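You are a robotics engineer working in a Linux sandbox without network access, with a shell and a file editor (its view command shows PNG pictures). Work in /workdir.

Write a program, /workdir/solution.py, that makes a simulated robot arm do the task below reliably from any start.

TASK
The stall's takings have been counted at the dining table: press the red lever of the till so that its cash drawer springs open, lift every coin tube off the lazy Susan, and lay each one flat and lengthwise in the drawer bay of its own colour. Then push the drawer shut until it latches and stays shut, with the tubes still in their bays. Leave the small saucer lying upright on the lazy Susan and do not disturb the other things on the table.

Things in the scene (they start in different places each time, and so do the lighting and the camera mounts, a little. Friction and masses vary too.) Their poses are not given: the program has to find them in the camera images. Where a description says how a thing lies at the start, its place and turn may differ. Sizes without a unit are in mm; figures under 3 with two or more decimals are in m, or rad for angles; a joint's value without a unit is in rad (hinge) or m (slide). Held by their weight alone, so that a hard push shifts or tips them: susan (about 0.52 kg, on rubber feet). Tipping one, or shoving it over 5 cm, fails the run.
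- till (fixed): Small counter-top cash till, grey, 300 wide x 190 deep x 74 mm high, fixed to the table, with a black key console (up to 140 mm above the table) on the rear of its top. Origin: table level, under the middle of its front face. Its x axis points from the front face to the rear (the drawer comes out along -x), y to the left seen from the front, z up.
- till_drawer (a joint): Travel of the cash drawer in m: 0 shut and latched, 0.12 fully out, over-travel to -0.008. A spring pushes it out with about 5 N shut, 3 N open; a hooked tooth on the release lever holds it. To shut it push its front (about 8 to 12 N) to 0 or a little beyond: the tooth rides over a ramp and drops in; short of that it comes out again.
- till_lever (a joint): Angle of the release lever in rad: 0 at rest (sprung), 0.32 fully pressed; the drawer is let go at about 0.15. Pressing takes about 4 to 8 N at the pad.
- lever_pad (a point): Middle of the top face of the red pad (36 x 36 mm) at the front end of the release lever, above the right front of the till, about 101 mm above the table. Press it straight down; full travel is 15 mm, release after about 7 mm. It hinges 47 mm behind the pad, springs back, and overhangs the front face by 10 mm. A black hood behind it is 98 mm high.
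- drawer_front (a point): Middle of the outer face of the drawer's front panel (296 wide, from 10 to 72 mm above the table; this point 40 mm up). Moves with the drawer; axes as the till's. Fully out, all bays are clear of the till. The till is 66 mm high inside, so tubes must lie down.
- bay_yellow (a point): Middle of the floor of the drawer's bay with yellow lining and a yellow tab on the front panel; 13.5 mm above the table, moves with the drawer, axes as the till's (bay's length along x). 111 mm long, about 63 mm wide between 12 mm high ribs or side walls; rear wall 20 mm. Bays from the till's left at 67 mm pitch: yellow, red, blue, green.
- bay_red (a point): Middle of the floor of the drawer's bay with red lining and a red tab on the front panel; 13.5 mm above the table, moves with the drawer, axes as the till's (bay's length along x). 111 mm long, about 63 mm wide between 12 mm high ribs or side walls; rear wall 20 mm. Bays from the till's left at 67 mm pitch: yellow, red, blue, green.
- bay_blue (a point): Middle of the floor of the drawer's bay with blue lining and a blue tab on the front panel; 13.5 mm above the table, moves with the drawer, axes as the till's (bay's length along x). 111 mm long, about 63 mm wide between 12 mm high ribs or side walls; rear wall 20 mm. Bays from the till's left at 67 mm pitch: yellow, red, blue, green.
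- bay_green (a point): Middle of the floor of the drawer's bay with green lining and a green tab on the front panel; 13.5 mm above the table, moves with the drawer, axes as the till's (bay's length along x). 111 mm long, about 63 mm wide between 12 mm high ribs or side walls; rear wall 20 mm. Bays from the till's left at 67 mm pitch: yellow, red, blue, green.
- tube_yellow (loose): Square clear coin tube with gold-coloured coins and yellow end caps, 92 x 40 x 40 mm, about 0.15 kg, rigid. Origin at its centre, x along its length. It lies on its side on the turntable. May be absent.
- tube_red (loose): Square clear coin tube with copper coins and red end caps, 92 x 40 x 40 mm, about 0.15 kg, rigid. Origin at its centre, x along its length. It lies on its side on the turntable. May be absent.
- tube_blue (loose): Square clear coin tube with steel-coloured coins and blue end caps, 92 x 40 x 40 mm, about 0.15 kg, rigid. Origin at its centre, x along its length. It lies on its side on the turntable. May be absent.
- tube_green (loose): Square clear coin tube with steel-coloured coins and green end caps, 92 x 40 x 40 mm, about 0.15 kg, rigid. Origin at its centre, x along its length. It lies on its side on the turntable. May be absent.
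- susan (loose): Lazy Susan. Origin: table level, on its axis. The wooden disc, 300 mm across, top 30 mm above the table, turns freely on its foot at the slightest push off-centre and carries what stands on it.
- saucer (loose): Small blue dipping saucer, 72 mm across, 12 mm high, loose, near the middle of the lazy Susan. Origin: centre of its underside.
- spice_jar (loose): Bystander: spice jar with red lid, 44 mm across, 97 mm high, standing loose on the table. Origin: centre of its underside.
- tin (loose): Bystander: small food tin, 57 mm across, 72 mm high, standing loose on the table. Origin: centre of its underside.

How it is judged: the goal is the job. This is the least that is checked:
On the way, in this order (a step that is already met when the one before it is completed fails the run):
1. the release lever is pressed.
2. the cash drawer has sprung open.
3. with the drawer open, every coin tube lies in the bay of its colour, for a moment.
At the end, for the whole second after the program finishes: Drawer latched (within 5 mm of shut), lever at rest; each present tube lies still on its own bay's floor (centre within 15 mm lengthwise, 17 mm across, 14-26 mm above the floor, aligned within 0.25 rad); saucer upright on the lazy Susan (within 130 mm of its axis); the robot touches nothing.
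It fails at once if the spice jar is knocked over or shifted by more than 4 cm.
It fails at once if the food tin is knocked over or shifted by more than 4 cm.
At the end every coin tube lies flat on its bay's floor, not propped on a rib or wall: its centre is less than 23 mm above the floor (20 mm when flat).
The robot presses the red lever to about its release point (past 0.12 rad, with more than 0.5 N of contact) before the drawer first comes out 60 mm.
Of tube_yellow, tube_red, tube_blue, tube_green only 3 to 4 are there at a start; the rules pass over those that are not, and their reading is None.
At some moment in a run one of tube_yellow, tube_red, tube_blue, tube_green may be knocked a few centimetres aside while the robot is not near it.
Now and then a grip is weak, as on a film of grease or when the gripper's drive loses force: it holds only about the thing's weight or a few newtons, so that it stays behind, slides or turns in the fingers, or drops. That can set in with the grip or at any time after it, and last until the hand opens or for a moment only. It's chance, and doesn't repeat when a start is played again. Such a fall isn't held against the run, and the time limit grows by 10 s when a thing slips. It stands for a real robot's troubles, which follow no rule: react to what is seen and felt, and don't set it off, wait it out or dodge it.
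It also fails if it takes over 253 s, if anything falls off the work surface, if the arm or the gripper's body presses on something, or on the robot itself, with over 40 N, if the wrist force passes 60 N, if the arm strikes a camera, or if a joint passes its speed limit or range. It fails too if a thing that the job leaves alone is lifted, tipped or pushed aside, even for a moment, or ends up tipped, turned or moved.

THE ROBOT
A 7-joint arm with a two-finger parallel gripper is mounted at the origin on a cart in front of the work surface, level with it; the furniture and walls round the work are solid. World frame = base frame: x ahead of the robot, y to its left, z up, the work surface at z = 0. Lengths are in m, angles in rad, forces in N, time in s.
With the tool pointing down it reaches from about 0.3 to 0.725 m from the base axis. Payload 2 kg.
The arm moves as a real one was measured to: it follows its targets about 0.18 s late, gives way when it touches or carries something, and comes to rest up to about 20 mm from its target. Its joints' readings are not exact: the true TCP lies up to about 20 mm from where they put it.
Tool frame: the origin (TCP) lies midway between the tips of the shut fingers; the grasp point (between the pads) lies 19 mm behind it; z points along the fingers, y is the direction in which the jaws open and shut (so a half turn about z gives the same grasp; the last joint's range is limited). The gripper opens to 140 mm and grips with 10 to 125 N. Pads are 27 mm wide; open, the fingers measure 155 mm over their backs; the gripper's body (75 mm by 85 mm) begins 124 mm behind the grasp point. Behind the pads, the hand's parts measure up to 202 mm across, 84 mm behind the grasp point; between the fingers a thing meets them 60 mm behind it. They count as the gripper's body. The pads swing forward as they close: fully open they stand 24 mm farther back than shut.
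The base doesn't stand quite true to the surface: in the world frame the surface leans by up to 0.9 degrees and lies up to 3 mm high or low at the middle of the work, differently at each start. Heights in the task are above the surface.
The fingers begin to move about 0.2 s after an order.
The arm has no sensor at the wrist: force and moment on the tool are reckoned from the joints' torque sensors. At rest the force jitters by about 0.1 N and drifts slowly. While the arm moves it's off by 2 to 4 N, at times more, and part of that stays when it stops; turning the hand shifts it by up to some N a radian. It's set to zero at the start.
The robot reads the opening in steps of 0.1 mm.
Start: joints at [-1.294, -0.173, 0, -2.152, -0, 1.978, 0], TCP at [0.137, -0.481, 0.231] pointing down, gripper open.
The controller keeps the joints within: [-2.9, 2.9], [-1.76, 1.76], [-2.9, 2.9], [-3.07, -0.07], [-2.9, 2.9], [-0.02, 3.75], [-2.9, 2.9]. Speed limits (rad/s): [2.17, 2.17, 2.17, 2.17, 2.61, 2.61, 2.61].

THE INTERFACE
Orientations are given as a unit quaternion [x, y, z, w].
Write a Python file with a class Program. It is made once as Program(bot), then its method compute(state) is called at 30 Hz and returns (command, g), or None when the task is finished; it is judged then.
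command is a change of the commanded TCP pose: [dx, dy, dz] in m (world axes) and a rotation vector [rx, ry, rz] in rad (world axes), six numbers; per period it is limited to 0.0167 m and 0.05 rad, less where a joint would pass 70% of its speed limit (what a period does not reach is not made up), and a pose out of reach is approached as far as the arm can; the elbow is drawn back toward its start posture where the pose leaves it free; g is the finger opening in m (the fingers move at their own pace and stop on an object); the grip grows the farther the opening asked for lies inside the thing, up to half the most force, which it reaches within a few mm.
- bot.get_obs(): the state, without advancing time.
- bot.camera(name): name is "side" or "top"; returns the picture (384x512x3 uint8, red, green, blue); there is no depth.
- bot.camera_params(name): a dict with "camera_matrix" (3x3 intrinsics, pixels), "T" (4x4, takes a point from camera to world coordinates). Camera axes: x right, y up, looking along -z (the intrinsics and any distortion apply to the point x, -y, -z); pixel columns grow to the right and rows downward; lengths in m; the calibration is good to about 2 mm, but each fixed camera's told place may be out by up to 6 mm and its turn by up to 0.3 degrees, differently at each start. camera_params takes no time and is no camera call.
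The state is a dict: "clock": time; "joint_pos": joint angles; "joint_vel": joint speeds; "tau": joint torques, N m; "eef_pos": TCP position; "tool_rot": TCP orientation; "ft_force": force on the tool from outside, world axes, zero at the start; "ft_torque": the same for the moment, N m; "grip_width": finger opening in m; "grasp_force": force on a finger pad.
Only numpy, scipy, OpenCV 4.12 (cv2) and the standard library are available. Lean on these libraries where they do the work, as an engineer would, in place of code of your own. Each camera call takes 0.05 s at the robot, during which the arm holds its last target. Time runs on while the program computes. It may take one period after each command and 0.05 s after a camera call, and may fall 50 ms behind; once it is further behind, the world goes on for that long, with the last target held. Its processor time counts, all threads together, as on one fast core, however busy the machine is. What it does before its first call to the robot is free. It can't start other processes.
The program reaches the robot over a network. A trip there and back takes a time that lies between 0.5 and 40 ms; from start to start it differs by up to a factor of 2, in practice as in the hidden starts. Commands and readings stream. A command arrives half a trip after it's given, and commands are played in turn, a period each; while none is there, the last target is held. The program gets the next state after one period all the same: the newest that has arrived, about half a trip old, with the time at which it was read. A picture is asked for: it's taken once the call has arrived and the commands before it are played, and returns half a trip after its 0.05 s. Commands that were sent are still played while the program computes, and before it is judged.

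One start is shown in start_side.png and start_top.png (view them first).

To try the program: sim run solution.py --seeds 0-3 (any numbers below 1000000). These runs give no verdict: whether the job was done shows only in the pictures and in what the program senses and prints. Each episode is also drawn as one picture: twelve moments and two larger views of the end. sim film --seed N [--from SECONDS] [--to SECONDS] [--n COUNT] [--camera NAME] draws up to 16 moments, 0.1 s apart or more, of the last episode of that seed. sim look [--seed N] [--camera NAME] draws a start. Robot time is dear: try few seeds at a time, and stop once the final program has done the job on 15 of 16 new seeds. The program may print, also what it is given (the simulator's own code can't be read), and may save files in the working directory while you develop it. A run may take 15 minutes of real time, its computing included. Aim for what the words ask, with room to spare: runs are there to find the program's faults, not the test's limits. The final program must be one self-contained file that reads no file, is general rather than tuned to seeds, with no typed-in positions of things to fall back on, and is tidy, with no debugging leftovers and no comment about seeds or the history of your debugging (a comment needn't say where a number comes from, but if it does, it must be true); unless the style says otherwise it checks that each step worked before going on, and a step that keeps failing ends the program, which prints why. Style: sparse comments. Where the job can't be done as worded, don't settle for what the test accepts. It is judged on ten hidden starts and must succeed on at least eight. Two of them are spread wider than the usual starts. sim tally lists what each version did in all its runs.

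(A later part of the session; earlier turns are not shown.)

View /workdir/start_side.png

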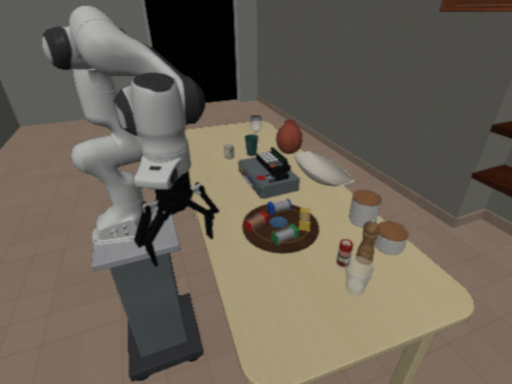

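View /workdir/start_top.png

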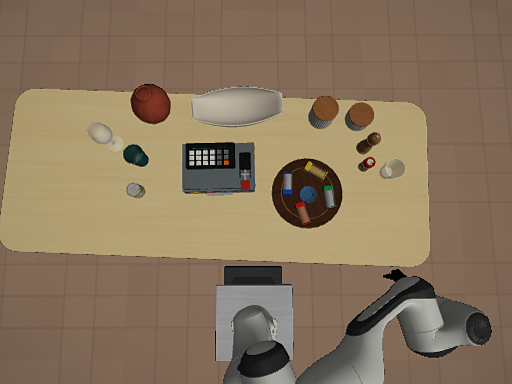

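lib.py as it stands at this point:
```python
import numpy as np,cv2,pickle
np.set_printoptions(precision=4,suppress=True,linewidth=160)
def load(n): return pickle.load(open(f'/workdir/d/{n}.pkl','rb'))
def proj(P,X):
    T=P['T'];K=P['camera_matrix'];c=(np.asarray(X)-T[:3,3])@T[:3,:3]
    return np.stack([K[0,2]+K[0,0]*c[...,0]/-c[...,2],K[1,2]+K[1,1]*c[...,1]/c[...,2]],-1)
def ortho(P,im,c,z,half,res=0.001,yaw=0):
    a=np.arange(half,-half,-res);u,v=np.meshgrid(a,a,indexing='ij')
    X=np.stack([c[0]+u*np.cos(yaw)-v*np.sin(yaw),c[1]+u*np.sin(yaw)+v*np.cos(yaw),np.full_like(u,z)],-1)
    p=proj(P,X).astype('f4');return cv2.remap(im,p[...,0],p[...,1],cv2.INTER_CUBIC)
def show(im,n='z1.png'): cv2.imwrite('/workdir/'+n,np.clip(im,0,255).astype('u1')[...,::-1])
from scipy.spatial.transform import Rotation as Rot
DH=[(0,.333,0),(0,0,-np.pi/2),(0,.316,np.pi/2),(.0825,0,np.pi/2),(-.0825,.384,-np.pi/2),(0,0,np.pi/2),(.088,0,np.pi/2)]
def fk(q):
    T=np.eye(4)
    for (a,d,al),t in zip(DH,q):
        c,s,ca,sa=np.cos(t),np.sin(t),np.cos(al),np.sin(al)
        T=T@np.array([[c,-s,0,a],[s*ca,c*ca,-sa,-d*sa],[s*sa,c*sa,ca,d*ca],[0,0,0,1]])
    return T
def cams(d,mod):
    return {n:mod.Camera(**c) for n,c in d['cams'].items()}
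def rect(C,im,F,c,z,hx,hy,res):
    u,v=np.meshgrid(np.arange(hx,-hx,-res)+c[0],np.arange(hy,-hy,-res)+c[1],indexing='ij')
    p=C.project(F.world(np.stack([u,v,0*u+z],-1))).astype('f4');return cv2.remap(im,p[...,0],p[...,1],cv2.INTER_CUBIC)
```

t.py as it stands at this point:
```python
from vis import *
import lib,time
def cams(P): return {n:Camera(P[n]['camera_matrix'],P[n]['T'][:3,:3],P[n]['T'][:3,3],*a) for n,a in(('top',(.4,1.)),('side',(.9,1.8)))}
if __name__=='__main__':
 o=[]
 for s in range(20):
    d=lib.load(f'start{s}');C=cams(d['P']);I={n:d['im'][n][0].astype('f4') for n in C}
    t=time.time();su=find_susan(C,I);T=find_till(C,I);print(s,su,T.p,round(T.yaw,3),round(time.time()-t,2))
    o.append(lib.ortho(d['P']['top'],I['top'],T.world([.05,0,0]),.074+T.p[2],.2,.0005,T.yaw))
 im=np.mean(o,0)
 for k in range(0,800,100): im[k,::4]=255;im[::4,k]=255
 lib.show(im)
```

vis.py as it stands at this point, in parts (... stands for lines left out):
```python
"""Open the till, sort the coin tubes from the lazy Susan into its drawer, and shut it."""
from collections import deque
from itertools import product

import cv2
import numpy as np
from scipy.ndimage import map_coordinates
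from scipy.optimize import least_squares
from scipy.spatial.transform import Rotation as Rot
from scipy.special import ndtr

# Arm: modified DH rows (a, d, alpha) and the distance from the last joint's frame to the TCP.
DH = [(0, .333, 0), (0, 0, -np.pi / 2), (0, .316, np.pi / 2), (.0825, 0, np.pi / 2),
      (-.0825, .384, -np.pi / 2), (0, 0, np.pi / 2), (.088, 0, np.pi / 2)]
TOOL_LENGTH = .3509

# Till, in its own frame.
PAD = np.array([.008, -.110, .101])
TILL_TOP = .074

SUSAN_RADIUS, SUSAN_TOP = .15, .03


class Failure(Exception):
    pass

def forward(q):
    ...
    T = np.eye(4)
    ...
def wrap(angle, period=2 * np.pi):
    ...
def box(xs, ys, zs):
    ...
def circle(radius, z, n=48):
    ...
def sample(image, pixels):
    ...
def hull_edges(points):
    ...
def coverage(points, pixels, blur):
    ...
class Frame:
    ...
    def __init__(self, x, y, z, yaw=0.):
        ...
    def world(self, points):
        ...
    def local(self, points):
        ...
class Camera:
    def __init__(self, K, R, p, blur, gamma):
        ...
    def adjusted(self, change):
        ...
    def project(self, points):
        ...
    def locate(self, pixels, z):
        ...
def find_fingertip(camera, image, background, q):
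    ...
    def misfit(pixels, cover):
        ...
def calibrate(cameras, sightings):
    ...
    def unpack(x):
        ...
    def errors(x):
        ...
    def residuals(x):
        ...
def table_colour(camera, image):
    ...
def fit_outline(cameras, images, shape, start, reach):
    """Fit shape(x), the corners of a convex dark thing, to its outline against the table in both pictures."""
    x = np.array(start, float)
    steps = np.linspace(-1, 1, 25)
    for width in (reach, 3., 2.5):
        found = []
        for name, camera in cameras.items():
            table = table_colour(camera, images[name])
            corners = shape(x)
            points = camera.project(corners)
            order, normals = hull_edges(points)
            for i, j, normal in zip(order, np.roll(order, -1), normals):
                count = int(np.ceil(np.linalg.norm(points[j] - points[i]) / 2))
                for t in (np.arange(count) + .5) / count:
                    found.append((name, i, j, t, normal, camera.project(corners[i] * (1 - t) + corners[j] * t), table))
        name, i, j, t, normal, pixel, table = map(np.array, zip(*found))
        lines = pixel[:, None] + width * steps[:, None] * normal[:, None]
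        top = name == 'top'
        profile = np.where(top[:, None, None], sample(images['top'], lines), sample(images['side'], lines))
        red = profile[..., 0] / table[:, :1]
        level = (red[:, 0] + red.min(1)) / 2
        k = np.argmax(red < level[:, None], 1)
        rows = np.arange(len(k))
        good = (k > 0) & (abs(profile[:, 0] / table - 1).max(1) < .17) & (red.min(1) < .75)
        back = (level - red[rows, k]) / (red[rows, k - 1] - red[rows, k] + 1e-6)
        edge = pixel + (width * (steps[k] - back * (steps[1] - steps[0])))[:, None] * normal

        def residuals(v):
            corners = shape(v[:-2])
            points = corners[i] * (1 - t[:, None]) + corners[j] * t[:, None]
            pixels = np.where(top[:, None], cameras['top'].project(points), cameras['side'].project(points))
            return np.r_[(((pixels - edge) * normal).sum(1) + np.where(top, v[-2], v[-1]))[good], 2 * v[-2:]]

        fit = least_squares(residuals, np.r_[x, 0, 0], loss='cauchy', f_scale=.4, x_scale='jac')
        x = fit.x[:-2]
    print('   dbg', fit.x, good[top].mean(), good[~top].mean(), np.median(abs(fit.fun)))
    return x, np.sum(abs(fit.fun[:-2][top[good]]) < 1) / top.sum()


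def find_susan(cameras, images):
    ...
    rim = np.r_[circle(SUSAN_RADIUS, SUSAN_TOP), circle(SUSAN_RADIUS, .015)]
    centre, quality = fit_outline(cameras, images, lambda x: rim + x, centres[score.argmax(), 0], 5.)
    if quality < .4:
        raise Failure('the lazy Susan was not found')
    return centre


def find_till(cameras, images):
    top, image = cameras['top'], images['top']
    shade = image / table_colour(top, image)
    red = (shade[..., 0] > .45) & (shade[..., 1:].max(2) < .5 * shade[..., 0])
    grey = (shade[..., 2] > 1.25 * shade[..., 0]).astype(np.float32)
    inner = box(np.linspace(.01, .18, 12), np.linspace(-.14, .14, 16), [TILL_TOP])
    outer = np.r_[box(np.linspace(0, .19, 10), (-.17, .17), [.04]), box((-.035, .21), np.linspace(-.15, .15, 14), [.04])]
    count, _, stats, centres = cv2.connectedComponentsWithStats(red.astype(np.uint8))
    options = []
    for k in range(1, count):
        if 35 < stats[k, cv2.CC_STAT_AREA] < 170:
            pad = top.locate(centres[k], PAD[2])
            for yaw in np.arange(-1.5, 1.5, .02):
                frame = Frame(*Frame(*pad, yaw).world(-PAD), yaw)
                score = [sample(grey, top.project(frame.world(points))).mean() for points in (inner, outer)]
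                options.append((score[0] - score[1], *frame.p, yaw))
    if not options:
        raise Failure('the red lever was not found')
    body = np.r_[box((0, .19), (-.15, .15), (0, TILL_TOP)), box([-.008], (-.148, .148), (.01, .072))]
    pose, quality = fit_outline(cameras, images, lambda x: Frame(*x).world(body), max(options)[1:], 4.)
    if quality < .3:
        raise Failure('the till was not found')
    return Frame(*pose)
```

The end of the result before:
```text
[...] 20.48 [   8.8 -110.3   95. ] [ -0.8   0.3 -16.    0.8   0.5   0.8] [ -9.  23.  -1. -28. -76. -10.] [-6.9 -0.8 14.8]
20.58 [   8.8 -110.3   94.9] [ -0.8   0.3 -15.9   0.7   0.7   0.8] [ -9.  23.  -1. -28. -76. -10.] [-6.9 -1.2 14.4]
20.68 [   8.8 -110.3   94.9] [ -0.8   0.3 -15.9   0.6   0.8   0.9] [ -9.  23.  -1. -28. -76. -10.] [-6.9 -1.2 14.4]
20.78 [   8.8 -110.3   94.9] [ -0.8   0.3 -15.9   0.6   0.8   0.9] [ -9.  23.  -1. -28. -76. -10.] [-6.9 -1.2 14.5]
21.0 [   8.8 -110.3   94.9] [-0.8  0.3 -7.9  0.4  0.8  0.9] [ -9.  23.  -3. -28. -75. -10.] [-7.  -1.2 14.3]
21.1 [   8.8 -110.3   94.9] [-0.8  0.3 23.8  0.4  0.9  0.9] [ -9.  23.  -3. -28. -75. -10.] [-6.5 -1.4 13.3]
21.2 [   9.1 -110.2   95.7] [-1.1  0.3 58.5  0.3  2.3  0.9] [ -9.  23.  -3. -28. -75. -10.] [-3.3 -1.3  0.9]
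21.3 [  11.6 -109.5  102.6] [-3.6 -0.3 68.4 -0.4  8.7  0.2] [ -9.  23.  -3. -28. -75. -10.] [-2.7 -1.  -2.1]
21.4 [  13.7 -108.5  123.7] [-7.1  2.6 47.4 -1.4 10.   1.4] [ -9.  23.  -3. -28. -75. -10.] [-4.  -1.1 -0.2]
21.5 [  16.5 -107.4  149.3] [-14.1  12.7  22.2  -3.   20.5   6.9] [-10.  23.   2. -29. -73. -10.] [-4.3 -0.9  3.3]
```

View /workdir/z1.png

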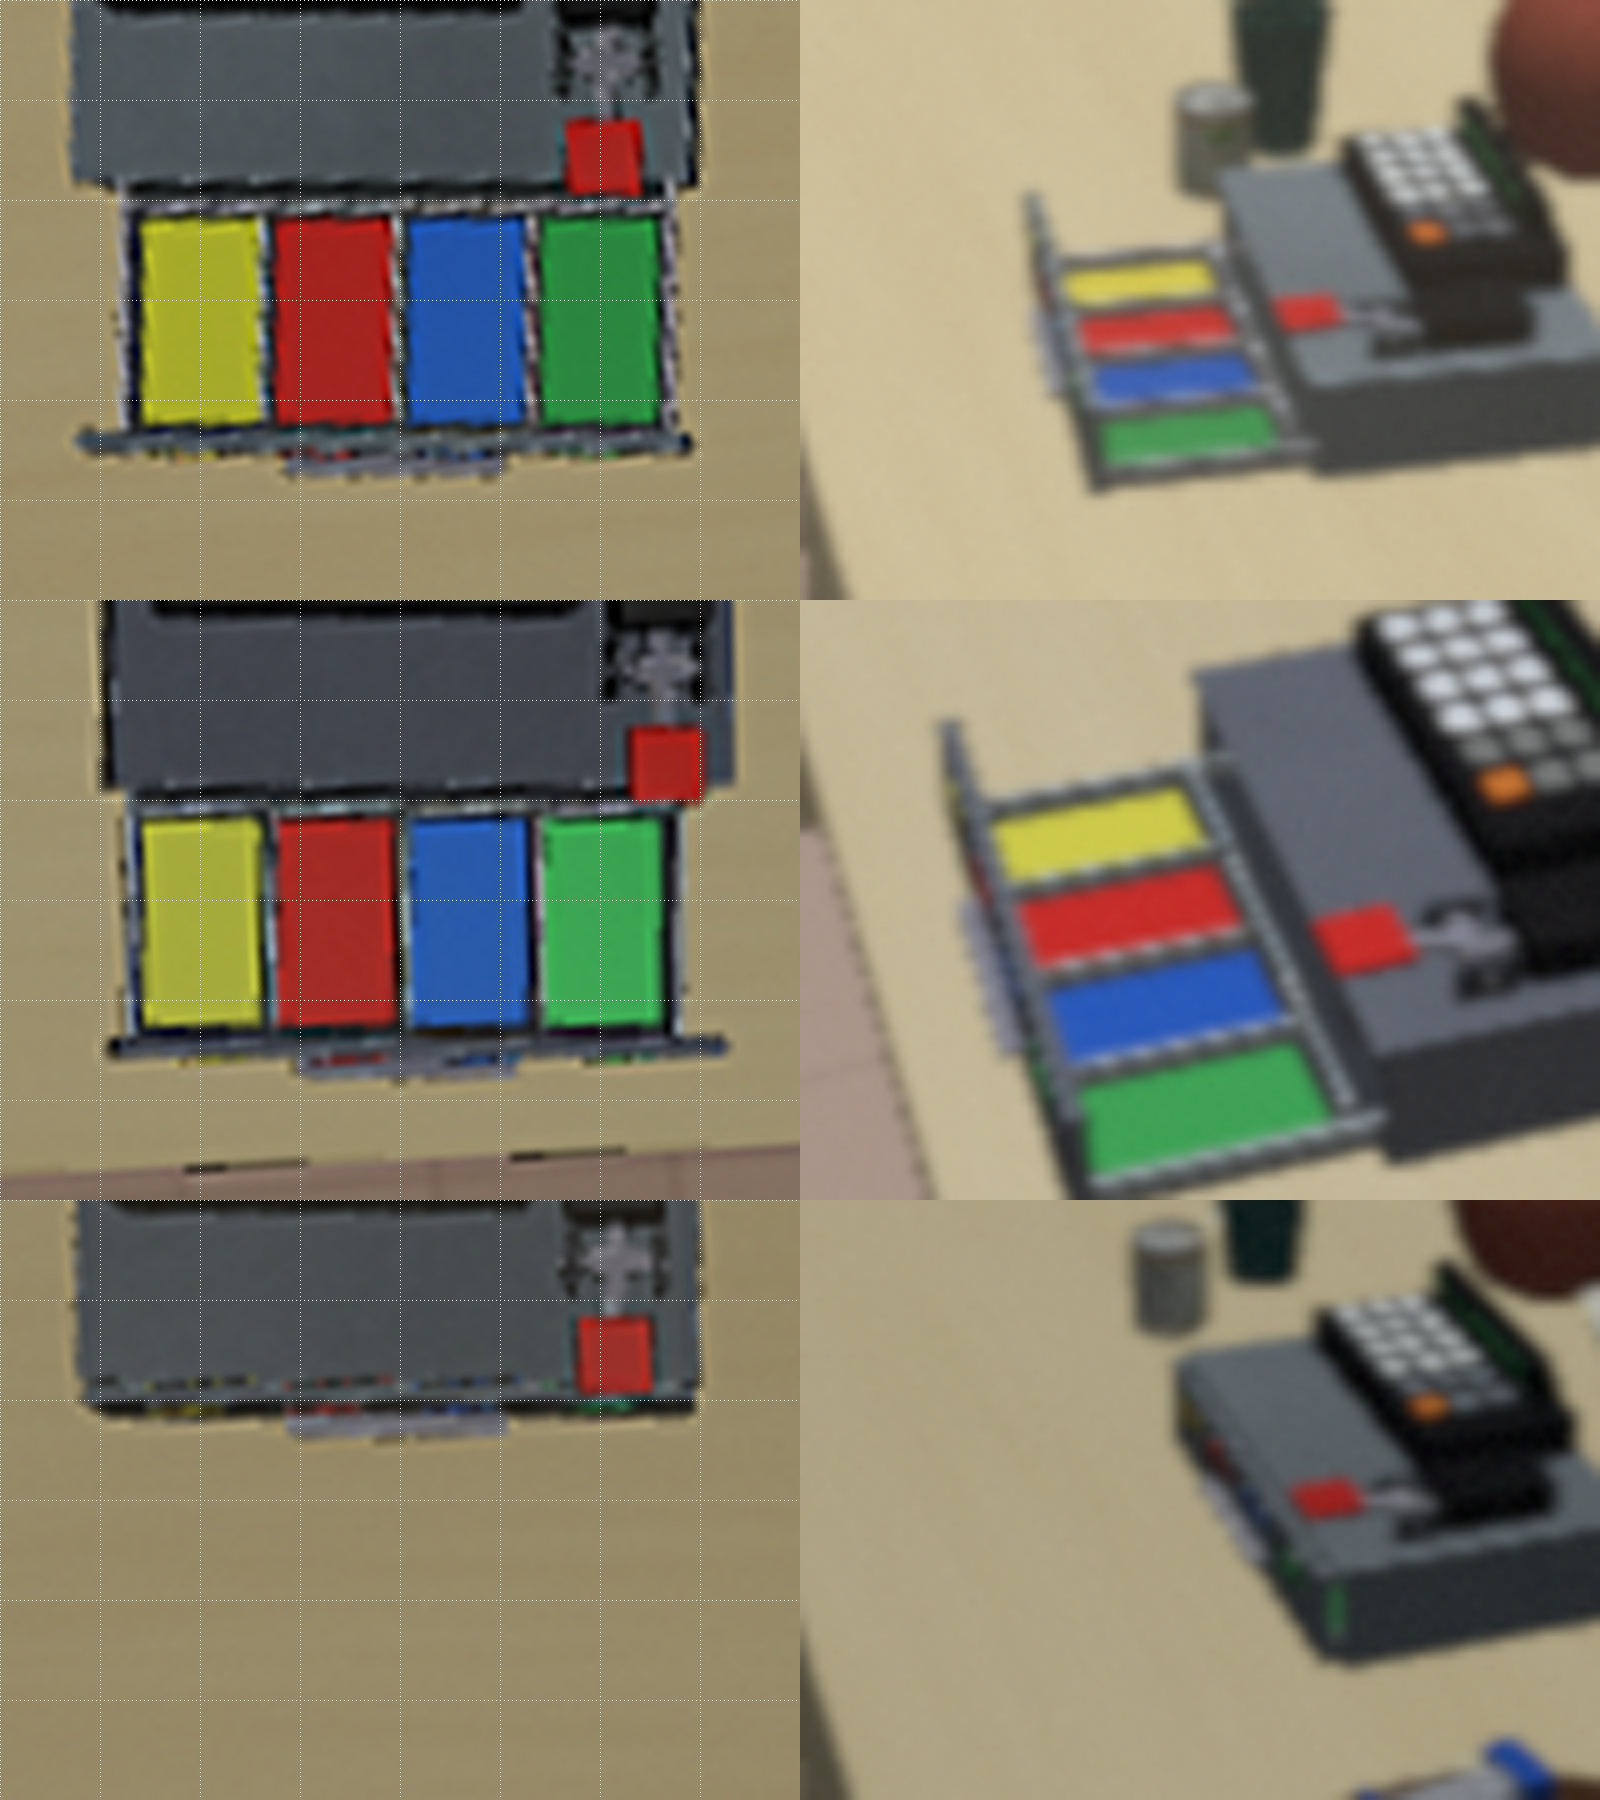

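```bash
cd /workdir; python3 - <<'E'
from lib import *
import vis
for s in(4,5):
    d=load(f'p3_{s}');C=cams(d,vis);F=vis.Frame(*d['till'])
    L=d['log'];t0=d['shots'][-3]['t'];print(s)
    for l in L[::3]:
        if t0+.6<l['clock']<t0+3.: print(round(l['clock'],2),(F.local(l['p'])*1e3).round(1),(l['err']*1e3).round(1),(l['trim']*1e3).round(0),l['ft_force'].round(1))
for s in(4,5,6):
    d=load(f'p3_{s}');C=cams(d,vis);F=vis.Frame(*d['till']);obs={}
    for n in C:
        im=d['shots'][0][n].astype(float);u,v=C[n].project(F.world(vis.PAD)).round().astype(int)
        w=im[v-7:v+8,u-8:u+9];w=np.clip(w[...,0]-w[...,1]-25,0,70);y,x=np.mgrid[v-7:v+8,u-8:u+9];obs[n]=np.array([(w*x).sum(),(w*y).sum()])/w.sum()
    f=vis.least_squares(lambda p:np.concatenate([C[n].project(p)-obs[n] for n in C]),F.world(vis.PAD));print(s,F.local(f.x),f.fun,F.p[2],d['susan'][2])
q0=np.array([0,-.173,0,-2.152,0,1.978,0])
for x in(.32,.3,.28,.26,.24,.22):
    def r(q):
        p,R=vis.forward(q);return np.r_[p-[x,0,.03],(Rot.from_matrix(R)*Rot.from_euler('x',np.pi).inv()).as_rotvec(),q[2]*.05]
    print(x,vis.least_squares(r,q0).x)
for x in(.72,.74,.76,.78,.8):
    def r(q):
        p,R=vis.forward(q);return np.r_[p-[x,0,.13],(Rot.from_matrix(R)*Rot.from_euler('x',np.pi).inv()).as_rotvec(),q[2]*.05]
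    print(x,vis.least_squares(r,q0).x)
E
```

```text
4
18.03 [   7.  -110.7  119. ] [ 1.1  0.5 -8.6  1.4  2.8  1.7] [ -1.  19.   6. -22. -66. -12.] [ 3.  -0.3  0.9]
18.13 [   7.4 -110.7  116.6] [ 0.7  0.6 -8.3  1.7  1.9  1.9] [ -1.  19.   6. -22. -66. -11.] [ 4.  -0.3  1.3]
18.23 [   7.8 -110.7  114.3] [ 0.3  0.6 -7.9  2.   1.   2. ] [ -1.  19.   6. -21. -66. -11.] [ 3.9 -0.8  0.7]
18.33 [   8.2 -110.6  112.1] [-0.1  0.6 -7.8  2.2  0.2  2. ] [ -1.  20.   6. -21. -65. -10.] [ 4.7 -1.3 -0. ]
18.43 [   8.6 -110.4  110.1] [-0.5  0.5 -7.8  2.4 -0.1  1.9] [ -1.  20.   6. -20. -65. -10.] [ 4.4 -1.3  0.4]
18.53 [   8.9 -110.3  108.2] [-0.8  0.4 -7.9  2.5 -0.2  1.8] [ -1.  20.   6. -20. -66.  -9.] [ 4.4 -1.2  0.4]
18.63 [   9.  -110.2  106.3] [-0.9  0.4 -8.   2.5 -0.1  1.8] [ -1.  20.   6. -19. -66.  -9.] [ 3.6 -1.2  0.4]
18.73 [   8.9 -110.3  104.3] [-0.9  0.4 -8.   2.5 -0.   1.8] [ -1.  20.   6. -18. -66.  -8.] [ 2.9 -0.7  0.4]
18.83 [   8.8 -110.3  102.3] [-0.7  0.4 -8.   2.5  0.1  1.8] [ -2.  20.   6. -18. -66.  -8.] [2.8 0.  1.1]
18.93 [   8.5 -110.4  100.3] [-0.5  0.5 -8.   2.5  0.2  1.8] [ -2.  20.   6. -17. -66.  -7.] [ 2.9 -0.4  1.5]
19.03 [   8.3 -110.5   98.3] [-0.3  0.5 -8.   2.5  0.3  1.8] [ -2.  20.   6. -17. -65.  -7.] [ 3.2 -1.1  1.1]
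19.13 [   8.2 -110.6   96.4] [-0.1  0.6 -8.   2.4  0.4  1.8] [ -2.  21.   6. -16. -65.  -6.] [ 2.9 -0.5  0.4]
19.23 [   8.  -110.6   94.4] [ 0.1  0.6 -8.1  2.4  0.5  1.8] [ -2.  21.   6. -15. -65.  -6.] [3.3 0.2 0.2]
19.33 [   7.9 -110.6   93. ] [ 0.1  0.6 -8.7  2.4  0.5  1.7] [ -2.  21.   6. -15. -65.  -6.] [ 1.9 -0.4  3.9]
19.43 [   7.9 -110.6   93. ] [  0.2   0.6 -10.6   2.4   0.4   1.7] [ -2.  21.   6. -14. -65.  -5.] [ 2.3 -0.2  4.3]
19.53 [   7.9 -110.6   92.9] [  0.2   0.6 -12.6   2.3   0.4   1.8] [ -2.  21.   6. -14. -65.  -5.] [ 2.1 -0.1  5.3]
19.63 [   7.9 -110.6   92.8] [  0.2   0.6 -14.5   2.3   0.5   1.8] [ -2.  21.   6. -13. -65.  -4.] [ 1.6 -0.1  6.7]
19.73 [   7.8 -110.6   92.7] [  0.2   0.6 -16.4   2.2   0.6   1.8] [ -2.  21.   6. -12. -65.  -4.] [ 1.1 -0.2  8.2]
19.83 [   7.7 -110.6   92.4] [  0.3   0.6 -18.1   2.1   0.8   1.7] [ -1.  22.   6. -12. -64.  -3.] [ 0.  -0.2 10.2]
19.93 [   7.7 -110.6   92.4] [  0.4   0.6 -20.    2.    0.9   1.7] [ -1.  22.   6. -11. -64.  -3.] [-0.4 -0.  11. ]
20.03 [   7.7 -110.6   92.1] [  0.4   0.5 -21.8   1.9   1.1   1.7] [ -1.  22.   6. -11. -64.  -3.] [-0.4 -0.4 11.5]
20.13 [   7.5 -110.6   91.6] [  0.6   0.5 -23.3   1.8   1.3   1.6] [ -1.  22.   6. -10. -64.  -2.] [-1.1 -0.2 12.2]
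20.23 [   7.2 -110.6   91. ] [  0.8   0.5 -24.7   1.7   1.7   1.5] [ -1.  22.   6. -10. -63.  -2.] [-1.1 -0.1 12.7]
20.33 [   6.9 -110.6   90.2] [  1.2   0.4 -25.8   1.6   2.1   1.4] [ -1.  22.   6. -10. -63.  -1.] [-0.1 -0.2 11.9]
5
20.21 [   6.5 -108.5  119. ] [ 1.4 -1.6 -8.  -2.1  3.2 -9.1] [ -1. -12.  10. -44. -11.   8.] [ 0.5 -1.8  2. ]
20.31 [   6.1 -108.3  117.7] [ 1.8 -1.8 -8.7 -1.4  3.5 -9.6] [ -0. -13.  10. -44. -11.   5.] [-0.1 -2.1  1.9]
20.41 [   5.8 -108.2  116.5] [ 2.1 -1.9 -9.5 -0.9  3.7 -9.9] [  0. -13.  10. -45. -10.   3.] [-0.3 -2.5  1.6]
20.51 [   5.7 -108.3  115.2] [  2.2  -1.9 -10.2  -0.5   3.8 -10.1] [  1. -14.  10. -45.  -9.   0.] [ 0.3 -2.3  1.5]
20.61 [   5.9 -108.6  113.5] [  2.   -1.6 -10.5  -0.3   3.5 -10. ] [  1. -14.  10. -45.  -8.  -2.] [ 0.8 -2.6  1.7]
20.71 [   6.2 -108.9  111.4] [  1.7  -1.2 -10.4  -0.1   2.8  -8.7] [  2. -14.  10. -45.  -7.  -4.] [ 0.1 -3.5  2. ]
20.81 [   6.5 -109.2  109. ] [  1.4  -1.  -10.    0.    1.8  -6.6] [  2. -15.  10. -45.  -7.  -6.] [-0.5 -2.9  1.4]
20.91 [   6.8 -109.4  106.7] [ 1.1 -0.7 -9.7  0.1  0.7 -4.4] [  2. -15.  10. -45.  -6.  -8.] [-0.3 -3.4  2.3]
21.01 [   7.1 -109.5  104.5] [ 0.8 -0.5 -9.5  0.2 -0.1 -2.5] [  3. -15.  10. -45.  -6.  -8.] [-0.5 -3.5  2. ]
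21.11 [   7.5 -109.7  102.5] [ 0.5 -0.3 -9.5  0.3 -0.5 -1. ] [  3. -15.  10. -45.  -6.  -9.] [ 0.5 -3.2  1.7]
21.21 [   7.8 -110.   100.6] [ 0.2 -0.  -9.6  0.3 -0.8  0.1] [  3. -15.  10. -45.  -6.  -9.] [ 0.8 -3.9  1.9]
21.31 [   8.2 -110.3   98.7] [-0.2  0.3 -9.7  0.4 -0.9  0.7] [  3. -15.  10. -45.  -7.  -9.] [ 1.3 -3.2  1.9]
21.41 [   8.2 -110.4   97.9] [ -0.2   0.5 -10.9   0.2  -1.1   0.9] [  3. -15.  10. -44.  -7.  -8.] [-0.2 -1.6  7.7]
21.51 [   8.2 -110.4   97.9] [ -0.2   0.5 -12.9  -0.1  -0.9   1.1] [  3. -15.  10. -44.  -7.  -8.] [-0.3 -1.5  7.6]
21.61 [   8.2 -110.4   97.9] [ -0.2   0.4 -14.9  -0.4  -0.7   1.2] [  3. -15.  10. -45.  -7.  -8.] [-0.3 -1.6  7.9]
21.71 [   8.2 -110.4   97.8] [ -0.2   0.4 -16.8  -0.6  -0.5   1.3] [  3. -15.  10. -45.  -8.  -8.] [-0.6 -1.4  9.1]
21.81 [   8.2 -110.4   97.7] [ -0.1   0.4 -18.7  -0.7  -0.3   1.3] [  3. -14.  10. -45.  -8.  -7.] [-1.  -0.9 10.7]
21.91 [   8.2 -110.4   97.7] [ -0.1   0.4 -20.7  -0.7  -0.2   1.1] [  3. -14.  10. -45.  -8.  -7.] [-1.5 -0.5 12.3]
22.01 [   8.1 -110.4   97.6] [ -0.1   0.4 -22.6  -0.7  -0.2   0.9] [  2. -14.  10. -45.  -8.  -7.] [-1.3 -0.7 12.6]
22.11 [   7.9 -110.4   97.1] [  0.1   0.4 -24.1  -0.3   0.1   0.6] [  2. -14.  10. -45.  -8.  -7.] [-2.2 -0.2 14.5]
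22.21 [   7.7 -110.4   96.4] [  0.3   0.4 -25.4   0.2   0.3   0.4] [  3. -14.  10. -45.  -8.  -6.] [-2.3  0.2 14.4]
22.31 [   7.3 -110.4   95.5] [  0.7   0.4 -26.5   0.9   0.6   0.1] [  3. -14.  10. -45.  -8.  -6.] [-2.2  0.7 13.8]
22.41 [   6.2 -110.3   92.3] [  1.8   0.2 -25.3   2.1   0.6  -0.1] [  3. -14.  10. -45.  -7.  -6.] [-0.8 -1.4  7. ]
22.51 [   4.8 -110.3   85.9] [  3.2   0.  -19.6   2.6  -1.    0.1] [  3. -14.  10. -44.  -7.  -6.] [-2.9 -1.2  6.8]
4 [ 0.0116 -0.1078  0.0893] [-0.0461  0.1613  0.1975 -0.025 ] 0.009865904804525125 0.0011520655698955267
5 [ 0.0103 -0.1121  0.0944] [-0.0139  0.0515  0.0436 -0.0081] -0.0017348284396094754 0.0023988502804284948
6 [ 0.0112 -0.1094  0.0932] [-0.      0.0001  0.0001 -0.    ] 0.009040003342965206 0.00269843915795537
0.32 [ 0.     -0.4039  0.     -2.9623 -0.      2.5584  0.    ]
0.3 [ 0.     -0.4801 -0.     -3.0222 -0.      2.5421  0.    ]
0.28 [ 0.     -0.5652  0.     -3.0818 -0.      2.5166  0.    ]
0.26 [ 0.     -0.6622 -0.     -3.1413 -0.      2.4791  0.    ]
0.24 [ 0.     -0.7756  0.     -3.201  -0.      2.4254  0.    ]
0.22 [ 0.     -0.9123  0.     -3.261  -0.      2.3487  0.    ]
0.72 [ 0.      0.5936  0.     -1.3625 -0.      1.9561  0.    ]
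0.74 [ 0.      0.6759  0.     -1.2264 -0.      1.9024  0.    ]
0.76 [ 0.      0.7734 -0.     -1.0615 -0.      1.8349  0.    ]
0.78 [ 0.      0.9064 -0.     -0.8302 -0.      1.7366  0.    ]
0.8 [-0.      1.1107  0.     -0.467  -0.      1.5802  0.    ]
```

```bash
cd /workdir; python3 - <<'E'
t=open('vis.py').read()
t=t.replace("    print('   dbg', fit.x, good[top].mean(), good[~top].mean(), np.median(abs(fit.fun)))\n","")
i=t.index("def find_till")
t=t[:i]+'''def find_till(cameras, images):
    top, image = cameras['top'], images['top']
    shade = image / table_colour(top, image)
    red = (shade[..., 0] > .45) & (shade[..., 1:].max(2) < .55 * shade[..., 0])
    grey = (shade[..., 2] > 1.25 * shade[..., 0]).astype(np.float32)
    inner = box(np.linspace(.01, .18, 12), np.linspace(-.14, .14, 16), [TILL_TOP])
    outer = np.r_[box(np.linspace(0, .19, 10), (-.17, .17), [.04]),
                  box((-.035, .21), np.linspace(-.15, .15, 14), [.04])]
    count, _, stats, centres = cv2.connectedComponentsWithStats(red.astype(np.uint8))
    options = []
    for k in range(1, count):
        if 35 < stats[k, cv2.CC_STAT_AREA] < 170:
            pad = top.locate(centres[k], PAD[2])
            for yaw in np.arange(-1.5, 1.5, .02):
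                frame = Frame(*Frame(*pad, yaw).world(-PAD), yaw)
                score = [sample(grey, top.project(frame.world(points))).mean() for points in (inner, outer)]
                options.append((score[0] - score[1], *frame.p[:2], yaw, *pad))
    if not options:
        raise Failure('the red lever was not found')
    _, x, y, yaw, *pad = max(options)

    # The pad's centroid in both pictures gives the height; it lies a little below the pad's top face.
    seen = {}
    for name, camera in cameras.items():
        seen[name] = camera.project(pad)
        for _ in range(3):
            pixels = np.round(seen[name]) + box(range(-9, 10), range(-8, 9), [0])[:, :2]
            r, g, _ = sample(images[name], pixels).T
            weights = np.clip((r - g) / (r - g).max() - .25, 0, .5)
            seen[name] = weights @ pixels / weights.sum()
    pad = least_squares(lambda p: np.concatenate([cameras[n].project(p) - seen[n] for n in seen]), pad).x
    z = np.clip(pad[2] + .0034 - PAD[2], -.015, .015)

    body = np.r_[box((0, .19), (-.15, .15), (0, TILL_TOP)), box([PANEL_FACE], (-.148, .148), (.01, .072))]
    (x, y, yaw), quality = fit_outline(cameras, images, lambda v: Frame(v[0], v[1], z, v[2]).world(body),
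                                       (x, y, yaw), 4.)
    if quality < .3:
        raise Failure('the till was not found')
    return Frame(x, y, z, yaw)


def balanced(camera, image):
    """The picture with its lighting evened out, so that the table has a standard colour."""
    return image * (TABLE / table_colour(camera, image)).astype(np.float32)


def likeness(image, colour, dim=.55, bright=1.3):
    """From 0 to 1, how much each pixel looks like a colour under some shading."""
    colour = np.array(colour, np.float32)
    gain = np.clip(image @ colour / (colour @ colour), dim, bright)
    distance = np.linalg.norm(image - gain[..., None] * colour, axis=-1)
    return np.exp(-(distance / (.2 * gain * np.linalg.norm(colour))) ** 2)


def polygon_mask(camera, points, shape):
    mask = np.zeros(shape[:2], np.uint8)
    corners = cv2.convexHull(np.round(camera.project(points) * 16).astype(np.int32))
    return cv2.fillConvexPoly(mask, corners, 1, shift=4) > 0


def drawer_travel(camera, image, till):
    """How far the drawer is out, from where its four linings are seen; 0 if they are hidden."""
    image, xs, ends = balanced(camera, image), np.arange(-.14, 0, .001), []
    for colour, y in BAY_Y.items():
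        strip = sample(image, camera.project(till.world(box(xs, y + np.array([-.015, 0, .015]), [BAY_FLOOR]))))
        lining = likeness(strip, LININGS[colour]).reshape(-1, 3).mean(1) > .3
        ends.append(xs[lining].mean() if lining.sum() > 80 else np.nan)
    return ends


class Tube(Frame):
    """A tube's centre and the heading of its thick cap; stand is +1 or -1 if that cap is on top or below."""

    def __init__(self, colour, x, y, z, yaw, stand=0):
        super().__init__(x, y, z, yaw)
        self.colour, self.stand = colour, stand
        if stand:
            self.R = self.R @ [[0, 0, -stand], [0, 1, 0], [stand, 0, 0]]

    def covers(self, camera, pixels):
        """How much of each pixel shows caps, and how much shows coins."""
        parts = [coverage(camera.project(self.world(part)), pixels, camera.blur + .2) for part in TUBE_PARTS]
        thick, coins, thin = parts
        eye = self.local(camera.p)[0]
        coins = coins * (1 - thick * (eye > 0)) * (1 - thin * (eye < 0))
        return np.maximum(thick, thin) * (1 - coins), coins


def tube_kernels(scale):
    """Cap and coin templates of a tube seen from above, for a range of headings in the picture."""
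    v, u = np.mgrid[-14:15, -14:15] * scale
    for angle in np.arange(0, 2 * np.pi, np.pi / 16):
        along, across = u * np.cos(angle) + v * np.sin(angle), abs(v * np.cos(angle) - u * np.sin(angle))
        coins = (along > -.041) & (along < .028) & (across < .015)
        caps = (abs(along) < .046) & (across < .02) & ((along >= .028) | (along <= -.041))
        yield angle, caps.astype(np.float32), coins.astype(np.float32)


class TubeFinder:
    """Finds tubes in top pictures, by their colours and against a picture of the scene without them."""

    def __init__(self, camera, image, susan, till):
        self.camera, self.susan, self.till = camera, susan, till
        self.empty = balanced(camera, image)
        self.disc = polygon_mask(camera, susan + circle(SUSAN_RADIUS, SUSAN_TOP), image.shape)
        self.wood = np.median(self.empty[self.disc & (self.empty.max(2) < 90)], 0)
        self.empty[polygon_mask(camera, susan + circle(SUSAN_RADIUS + .015, .06), image.shape)] = TABLE
        self.empty[self.disc] = self.wood
        corners = camera.project(box((.21, .95), (-.62, .62), [0]))
        self.origin = np.maximum(corners.min(0), 0).astype(int)
        self.window = tuple(slice(a, b) for a, b in zip(self.origin[::-1], corners.max(0).astype(int)[::-1]))
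        self.kernels = list(tube_kernels((camera.p[2] - .06) / camera.K[0, 0]))

    def learn_drawer(self, image):
        area = polygon_mask(self.camera, self.till.world(box((-.145, .01), (-.152, .152), (0, TILL_TOP))), image.shape)
        self.empty[area] = balanced(self.camera, image)[area]

    def ground(self, p):
        """Height of what a tube at p would lie on."""
        x, y, _ = self.till.local(p)
        if np.linalg.norm((p - self.susan)[:2]) < SUSAN_RADIUS:
            return self.susan[2] + SUSAN_TOP
        if abs(y) < .15 and -.125 < x < .19:
            return self.till.p[2] + (TILL_TOP if x > 0 else BAY_FLOOR)
        weights = [np.linalg.norm((p - other)[:2]) for other in (self.susan, self.till.p)]
        return np.average([self.till.p[2], self.susan[2]], weights=weights)

    def find(self, image, colours):
        """The best pose for each colour, with its share of explained pixels on the caps and on the coins."""
        image = balanced(self.camera, image)[self.window]
        change = np.linalg.norm(image - self.empty[self.window], axis=2)
        disc = self.disc[self.window]
        plain = np.where(disc, np.maximum(np.exp(-(change / 35) ** 2), likeness(image, SAUCER, .7)),
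                         np.exp(-(change / 16) ** 2))
        caps = {colour: likeness(image, CAPS[colour], .45) for colour in CAPS}
        found = {}
        for colour in colours:
            others = np.max([caps[other] for other in caps if other != colour], 0)
            cap = caps[colour] - np.maximum(plain, others)
            coin = likeness(image, COINS[colour]) - np.maximum(plain, np.maximum(others, caps[colour]) * .7)
            found[colour] = self.fit(colour, cap.astype(np.float32), coin.astype(np.float32))
        return found

    def fit(self, colour, cap, coin):
        def peak(scores):
            _, value, _, pixel = cv2.minMaxLoc(scores)
            return value, np.array(pixel) + self.origin

        peaks = [(*peak(cv2.filter2D(cap, -1, a) + cv2.filter2D(coin, -1, b)), angle) for angle, a, b in self.kernels]
        value, pixel, angle = max(peaks, key=lambda entry: entry[0])
        ray = self.camera.locate([pixel, pixel + [np.cos(angle), np.sin(angle)]], .05)
        yaw = np.arctan2(*(ray[1] - ray[0])[1::-1])
        starts = [(pixel, yaw, 0), (pixel, yaw + np.pi, 0)]
        square, pixel = peak(cv2.blur(cap, (9, 9)))
        if square > .6:
            starts += [(pixel, yaw, 1) for yaw in (0, np.pi / 4)]
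        return max((self.refine(colour, cap, coin, *start) for start in starts), key=lambda tube: tube.score)

    def refine(self, colour, cap, coin, pixel, yaw, stand):
        z = self.ground(self.camera.locate(pixel, .05)) + (.046 if stand else .02)
        x, y, _ = self.camera.locate(pixel, z + (.046 if stand else .01))
        pixels = pixel + box(range(-18, 19), range(-18, 19), [0])[:, :2]
        gains = [sample(gain, pixels - self.origin) for gain in (cap, coin)]

        def tube_at(v):
            return Tube(colour, x + v[0] * .004, y + v[1] * .004, z, yaw + v[2] * .1, stand)

        def cost(v):
            return -sum(a @ b for a, b in zip(tube_at(v).covers(self.camera, pixels), gains))

        best = minimize(cost, np.zeros(3), method='Nelder-Mead',
                        options=dict(initial_simplex=np.r_[np.zeros((1, 3)), np.eye(3)], xatol=.05, fatol=.05))
        tube = tube_at(best.x)
        tube.score = -best.fun
        tube.shares = [a @ b / a.sum() for a, b in zip(tube.covers(self.camera, pixels), gains)]
        return tube


TUBE_PARTS = [box((.028, .046), (-.02, .02), (-.02, .02)),
              np.r_[circle(.0165, -.041, 8), circle(.0165, .028, 8)][:, ::-1],
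              box((-.046, -.041), (-.02, .02), (-.02, .02))]
'''
t=t.replace("import least_squares","import least_squares, minimize").replace("from scipy.ndimage import map_coordinates\n","")
t=t.replace("TILL_TOP = .074\n","""TILL_TOP, PANEL_FACE, BAY_FLOOR = .074, -.008, .0135
BAY_Y = {'yellow': .1005, 'red': .0335, 'blue': -.0335, 'green': -.1005}

# Colours in a picture that is balanced on the table's.
TABLE = np.array([180, 165, 115])
CAPS = {'yellow': (190, 170, 35), 'red': (170, 22, 20), 'blue': (20, 60, 165), 'green': (35, 135, 55)}
COINS = {'yellow': (150, 120, 60), 'red': (150, 95, 68), 'blue': (135, 135, 138), 'green': (135, 135, 138)}
LININGS = {'yellow': (185, 185, 48), 'red': (180, 38, 32), 'blue': (40, 90, 185), 'green': (52, 155, 72)}
SAUCER = (45, 85, 130)
""")
open('vis.py','w').write(t)
E
cat > t2.py <<'E'
from vis import *
import lib,time
from t import cams
st={c:[] for c in CAPS};o=[];su_=[]
for s in range(20):
    d=lib.load(f'start{s}');C=cams(d['P']);I={n:d['im'][n][0].astype('f4') for n in C}
    su=find_susan(C,I);T=find_till(C,I);t=time.time();F=TubeFinder(C['top'],I['top'],su,T);R=F.find(I['top'],CAPS)
    print(s,round(time.time()-t,2),F.wood.round(),*[f"{c[0]}{u.stand} {u.score:4.0f} {u.shares[0]:5.2f} {u.shares[1]:5.2f} |" for c,u in R.items()])
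    B=balanced(C['top'],I['top'])
    for c,u in R.items():
        if u.shares[0]>.2:
            st[c].append(lib.rect(C['top'],B,u,(0,0),.02,.06,.04,.0005))
for c in st:
    a=np.array(st[c]);m=a.mean(0);print(c,a[:,45:55,70:90].mean((1,2)).mean(0),a[:,45:55,70:90].mean((1,2)).std(0),m[100:160,65:95].mean((0,1)));m[::20,::4]=255;m[::4,::20]=255;o.append(m)
lib.show(cv2.resize(np.hstack(o),None,fx=2.5,fy=2.5))
for s in(4,5,6):
    d=lib.load(f'p3_{s}');import vis;C=lib.cams(d,vis);I={n:d['shots'][0][n].astype('f4') for n in C};T=find_till(C,I)
    print(T.p,T.yaw,d['till'],drawer_travel(C['top'],d['shots'][-1]['top'].astype('f4'),T))
E
python3 t2.py
```

View /workdir/z1.png

```text
0 0.88 [51. 29. 16.] y0  122  0.56  0.64 | r0  131  0.39  0.77 | b0  117  0.14  0.85 | g0   55 -0.62  0.85 |
1 0.92 [44. 25. 14.] y0   21 -0.72  0.53 | r0  141  0.51  0.78 | b0  119  0.11  0.83 | g0  148  0.43  0.83 |
2 0.88 [50. 28. 15.] y0  132  0.54  0.65 | r0  125  0.39  0.75 | b0  124  0.24  0.83 | g0  147  0.49  0.84 |
3 0.82 [63. 36. 20.] y0  116  0.47  0.63 | r0  119  0.38  0.76 | b0   97 -0.17  0.85 | g0  134  0.34  0.86 |
4 0.88 [53. 30. 16.] y0  131  0.55  0.64 | r0  131  0.38  0.76 | b0  108 -0.08  0.84 | g0  147  0.39  0.85 |
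5 0.86 [45. 27. 14.] y0  109  0.44  0.60 | r0  127  0.45  0.76 | b0   90 -0.13  0.82 | g0  126  0.24  0.85 |
6 0.88 [63. 45. 27.] y0  110  0.31  0.64 | r0   93 -0.02  0.75 | b0   78 -0.43  0.84 | g0  132  0.20  0.86 |
7 0.88 [53. 30. 16.] y0   30 -0.65  0.58 | r0  131  0.30  0.77 | b0  108 -0.02  0.80 | g0  140  0.35  0.81 |
8 0.96 [53. 29. 16.] y0  120  0.50  0.63 | r0   -6 -0.59  0.28 | b0   94 -0.09  0.81 | g0  136  0.33  0.83 |
9 0.84 [47. 26. 14.] y0  113  0.44  0.64 | r0  127  0.30  0.78 | b0  101 -0.08  0.85 | g0   62 -0.54  0.85 |
10 0.9 [54. 36. 22.] y0  111  0.43  0.64 | r0  105  0.07  0.76 | b0   65 -0.47  0.81 | g0  117  0.23  0.81 |
11 0.87 [49. 29. 15.] y0  113  0.37  0.61 | r0  -35 -0.88  0.33 | b0  129  0.24  0.82 | g0  132  0.30  0.82 |
12 0.93 [45. 26. 15.] y0  114  0.31  0.66 | r0  125  0.23  0.79 | b0   99 -0.06  0.83 | g0  133  0.41  0.82 |
13 0.88 [66. 43. 27.] y0  116  0.46  0.65 | r0  112  0.13  0.80 | b0   63 -0.63  0.84 | g0  122  0.25  0.84 |
14 0.86 [48. 29. 16.] y0    4 -0.62  0.50 | r0  110  0.19  0.73 | b0  111  0.03  0.85 | g0  147  0.34  0.86 |
15 0.83 [62. 42. 26.] y0  108  0.28  0.66 | r0  102  0.03  0.78 | b0   60 -0.52  0.84 | g0   50 -0.63  0.83 |
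16 0.8 [57. 32. 17.] y0  111  0.49  0.62 | r0  135  0.46  0.79 | b0  110  0.11  0.81 | g0   53 -0.53  0.81 |
17 0.88 [65. 44. 27.] y0  116  0.45  0.66 | r0  116  0.21  0.75 | b0   65 -0.58  0.78 | g0  120  0.26  0.77 |
18 0.85 [53. 31. 17.] y0   16 -0.72  0.52 | r0  117  0.27  0.73 | b0  102 -0.00  0.81 | g0  139  0.42  0.81 |
19 0.84 [60. 40. 25.] y0  105  0.29  0.65 | r0  102  0.06  0.76 | b0   72 -0.39  0.81 | g0   54 -0.62  0.81 |
yellow [192.3983 185.806   46.9989] [ 3.5515 16.1325  7.9468] [152.5529 127.8842  68.0378]
red [172.9441  31.0117  25.7721] [19.024   8.7707  6.8006] [138.9839  93.3156  65.846 ]
blue [ 17.8031  56.4953 135.4211] [0.1698 3.1571 8.9091] [126.2445 132.5407 127.1963]
green [ 41.9159 139.1347  58.3974] [10.1811 22.517  11.6509] [127.676  133.5479 128.7106]
[0.5485 0.2079 0.0017] -0.1532033681680937 (np.float64(0.5468589209784509), np.float64(0.2068451573087645), np.float64(0.009865904804525125), np.float64(-0.1548290545119055)) [np.float64(-0.06228037383177565), np.float64(-0.06099999999999994), np.float64(-0.06149999999999995), np.float64(-0.06099999999999994)]
[ 0.4215 -0.2353 -0.0048] -0.08090793606597989 (np.float64(0.4205573564037318), np.float64(-0.23593689660123568), np.float64(-0.0017348284396094754), np.float64(-0.08009317848068606)) [np.float64(-0.06329906542056069), np.float64(-0.06149999999999995), np.float64(-0.06149999999999995), np.float64(-0.06149999999999995)]
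[0.5371 0.1302 0.0047] -0.043733721867819556 (np.float64(0.5362027330950345), np.float64(0.12972408055769685), np.float64(0.009040003342965206), np.float64(-0.04626448656658662)) [nan, nan, nan, nan]
```

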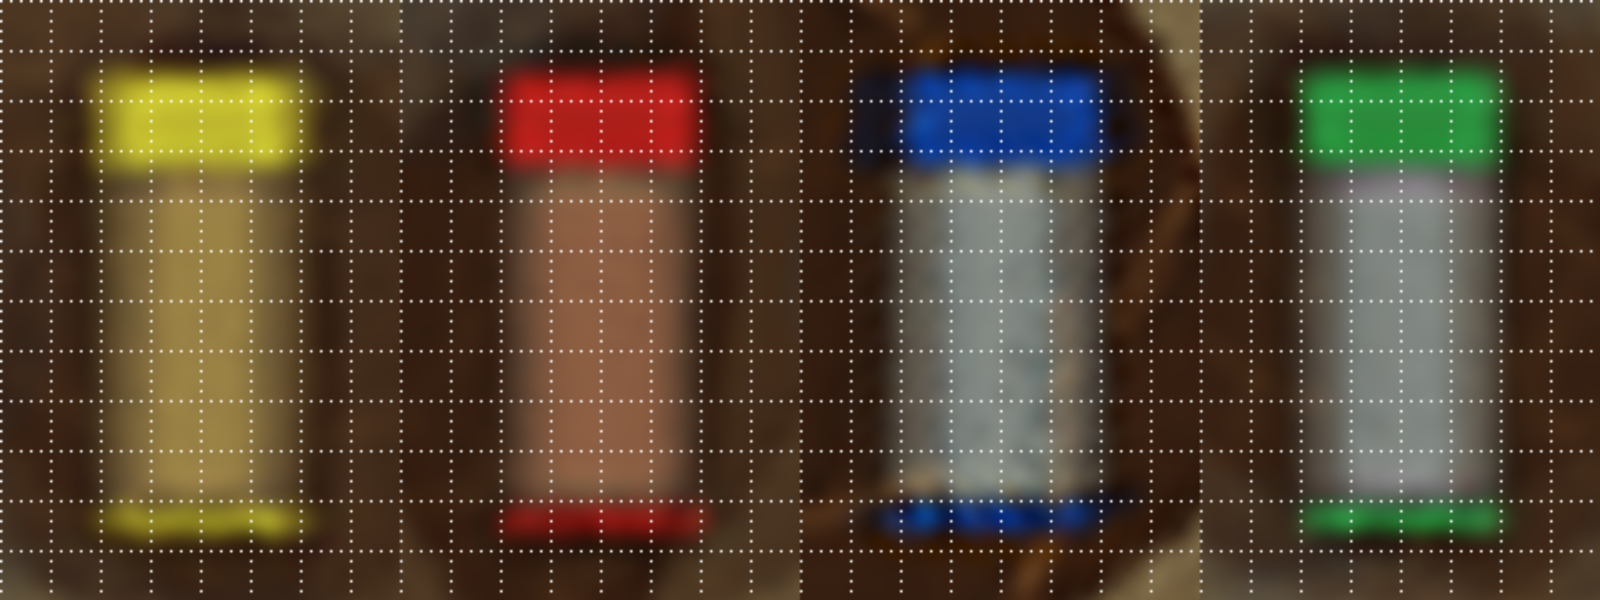

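```bash
cd /workdir; cat > t3.py <<'E'
from vis import *
import lib,time
from t import cams
for s in range(20):
    d=lib.load(f'start{s}');C=cams(d['P']);I={n:d['im'][n][0].astype('f4') for n in C};top=C['top']
    su=find_susan(C,I);T=find_till(C,I);F=TubeFinder(C['top'],I['top'],su,T);R=F.find(I['top'],CAPS)
    hood=np.median(sample(I['top'],top.project(T.world(box(np.linspace(.09,.12,5),np.linspace(-.12,-.1,4),[.098])))),0)
    tc=table_colour(top,I['top']);B=(I['top']-hood)/(tc-hood)*TABLE
    m=F.disc&(B[...,2]>B[...,0]+30);n,l,stt,c=cv2.connectedComponentsWithStats(cv2.erode(m.astype('u1'),np.ones((5,5))));k=stt[1:,4].argmax()+1
    f=lambda u,xs:np.median(sample(B,top.project(u.world(box(xs,np.linspace(-.01,.01,5),[.02])))),0).round() if u.score>63 else np.zeros(3)
    print(s,hood,tc.round(),np.median(B[l==k],0).round(),*[f(u,(.035,.038)) for u in R.values()],*[f(u,(-.02,0,.01)) for u in list(R.values())[:3]])
E
python3 t3.py | tr -d .
```

```text
0 [212935 213369 216328] [179 163 119] [ 36  77 112] [191 168  23] [150   2  -1] [ -4  40 134] [0 0 0] [143 119  60] [129  81  54] [120 129 129]
1 [147803 15251  15041 ] [174 162 114] [ 31  68 103] [0 0 0] [168  10   6] [  7  52 142] [ 14 103  31] [0 0 0] [136  82  55] [115 119 118]
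2 [21375  212969 211104] [179 162 120] [ 28  69 101] [184 155  15] [139  -3  -5] [ -3  38 132] [ 11 104  31] [153 124  59] [127  77  53] [123 130 130]
3 [239238 236406 258477] [178 161 121] [ 29  66 105] [203 175  36] [147  -0  -5] [ 12  60 148] [ 16 128  41] [133 111  52] [138  84  57] [116 121 125]
4 [204434 204844 217461] [156 142 106] [17 52 87] [196 207  28] [194  17  11] [ 11  76 194] [ 20 148  48] [145 118  51] [141  87  55] [116 120 128]
5 [284214 279976 27936 ] [155 142 107] [ 12  56 101] [200 213  31] [195  10   3] [  4  74 207] [ 24 181  59] [156 128  53] [129  76  48] [109 114 126]
6 [422866 410625 389824] [149 136 102] [ 5 40 84] [204 215  13] [191  -2 -11] [  3  57 203] [ 13 153  48] [127 103  36] [136  77  42] [119 125 143]
7 [228516 235    247905] [160 145 107] [ 22  62 103] [0 0 0] [194  21  13] [ 12  79 209] [ 29 183  69] [0 0 0] [124  75  47] [112 121 122]
8 [251621 238428 238184] [163 150 115] [13 51 87] [201 211  33] [0 0 0] [ -2  48 134] [ 18 144  42] [135 112  48] [0 0 0] [127 139 145]
9 [26     264062 280439] [156 142 107] [15 51 95] [200 205  25] [184   3  -3] [  6  65 191] [0 0 0] [141 115  49] [138  84  51] [119 131 137]
10 [411367 379019 323257] [189 170 125] [11 45 91] [199 191  27] [151   4   3] [  8  59 161] [-4 94 27] [154 125  56] [139  82  57] [107 117 128]
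11 [123027 124541 136543] [170 154 113] [ 33  68 102] [196 174  25] [0 0 0] [  7  53 151] [ 15 106  35] [131 110  55] [0 0 0] [126 132 132]
12 [268398 270991 283594] [155 140 103] [13 54 92] [198 210  19] [182   3  -2] [  2  66 203] [ 27 170  66] [151 118  51] [133  73  44] [125 140 143]
13 [390762 381934 35791 ] [162 148 111] [ 16  52 103] [196 205  28] [188   1  -4] [17 43 82] [ 13 132  42] [146 119  49] [142  76  47] [124 141 143]
14 [179668 183789 190215] [190 170 125] [27 60 89] [0 0 0] [154   2  -1] [  4  49 139] [ 26 130  47] [0 0 0] [121  76  53] [119 125 130]
15 [461782 445249 417773] [161 146 110] [11 46 96] [202 216  38] [193   5  -3] [0 0 0] [0 0 0] [148 115  44] [126  68  40] [0 0 0]
16 [258477 276636 29    ] [174 161 121] [22 58 95] [197 207  25] [192   4  -3] [ -2  54 180] [0 0 0] [156 129  55] [135  78  50] [124 136 134]
17 [340654 323018 292402] [147 135 103] [ 17  51 102] [195 186  19] [194   7   1] [  6  56 149] [ 16 138  38] [152 122  54] [119  72  45] [106 115 121]
18 [118164 120049 126211] [173 155 112] [ 33  71 107] [0 0 0] [142  14  10] [ 16  62 150] [ 26 128  47] [0 0 0] [130  84  59] [119 132 131]
19 [254805 250156 249453] [163 149 113] [ 37  71 105] [191 156  20] [157  15   6] [ 12  47 137] [0 0 0] [146 119  54] [126  75  50] [125 133 129]
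```

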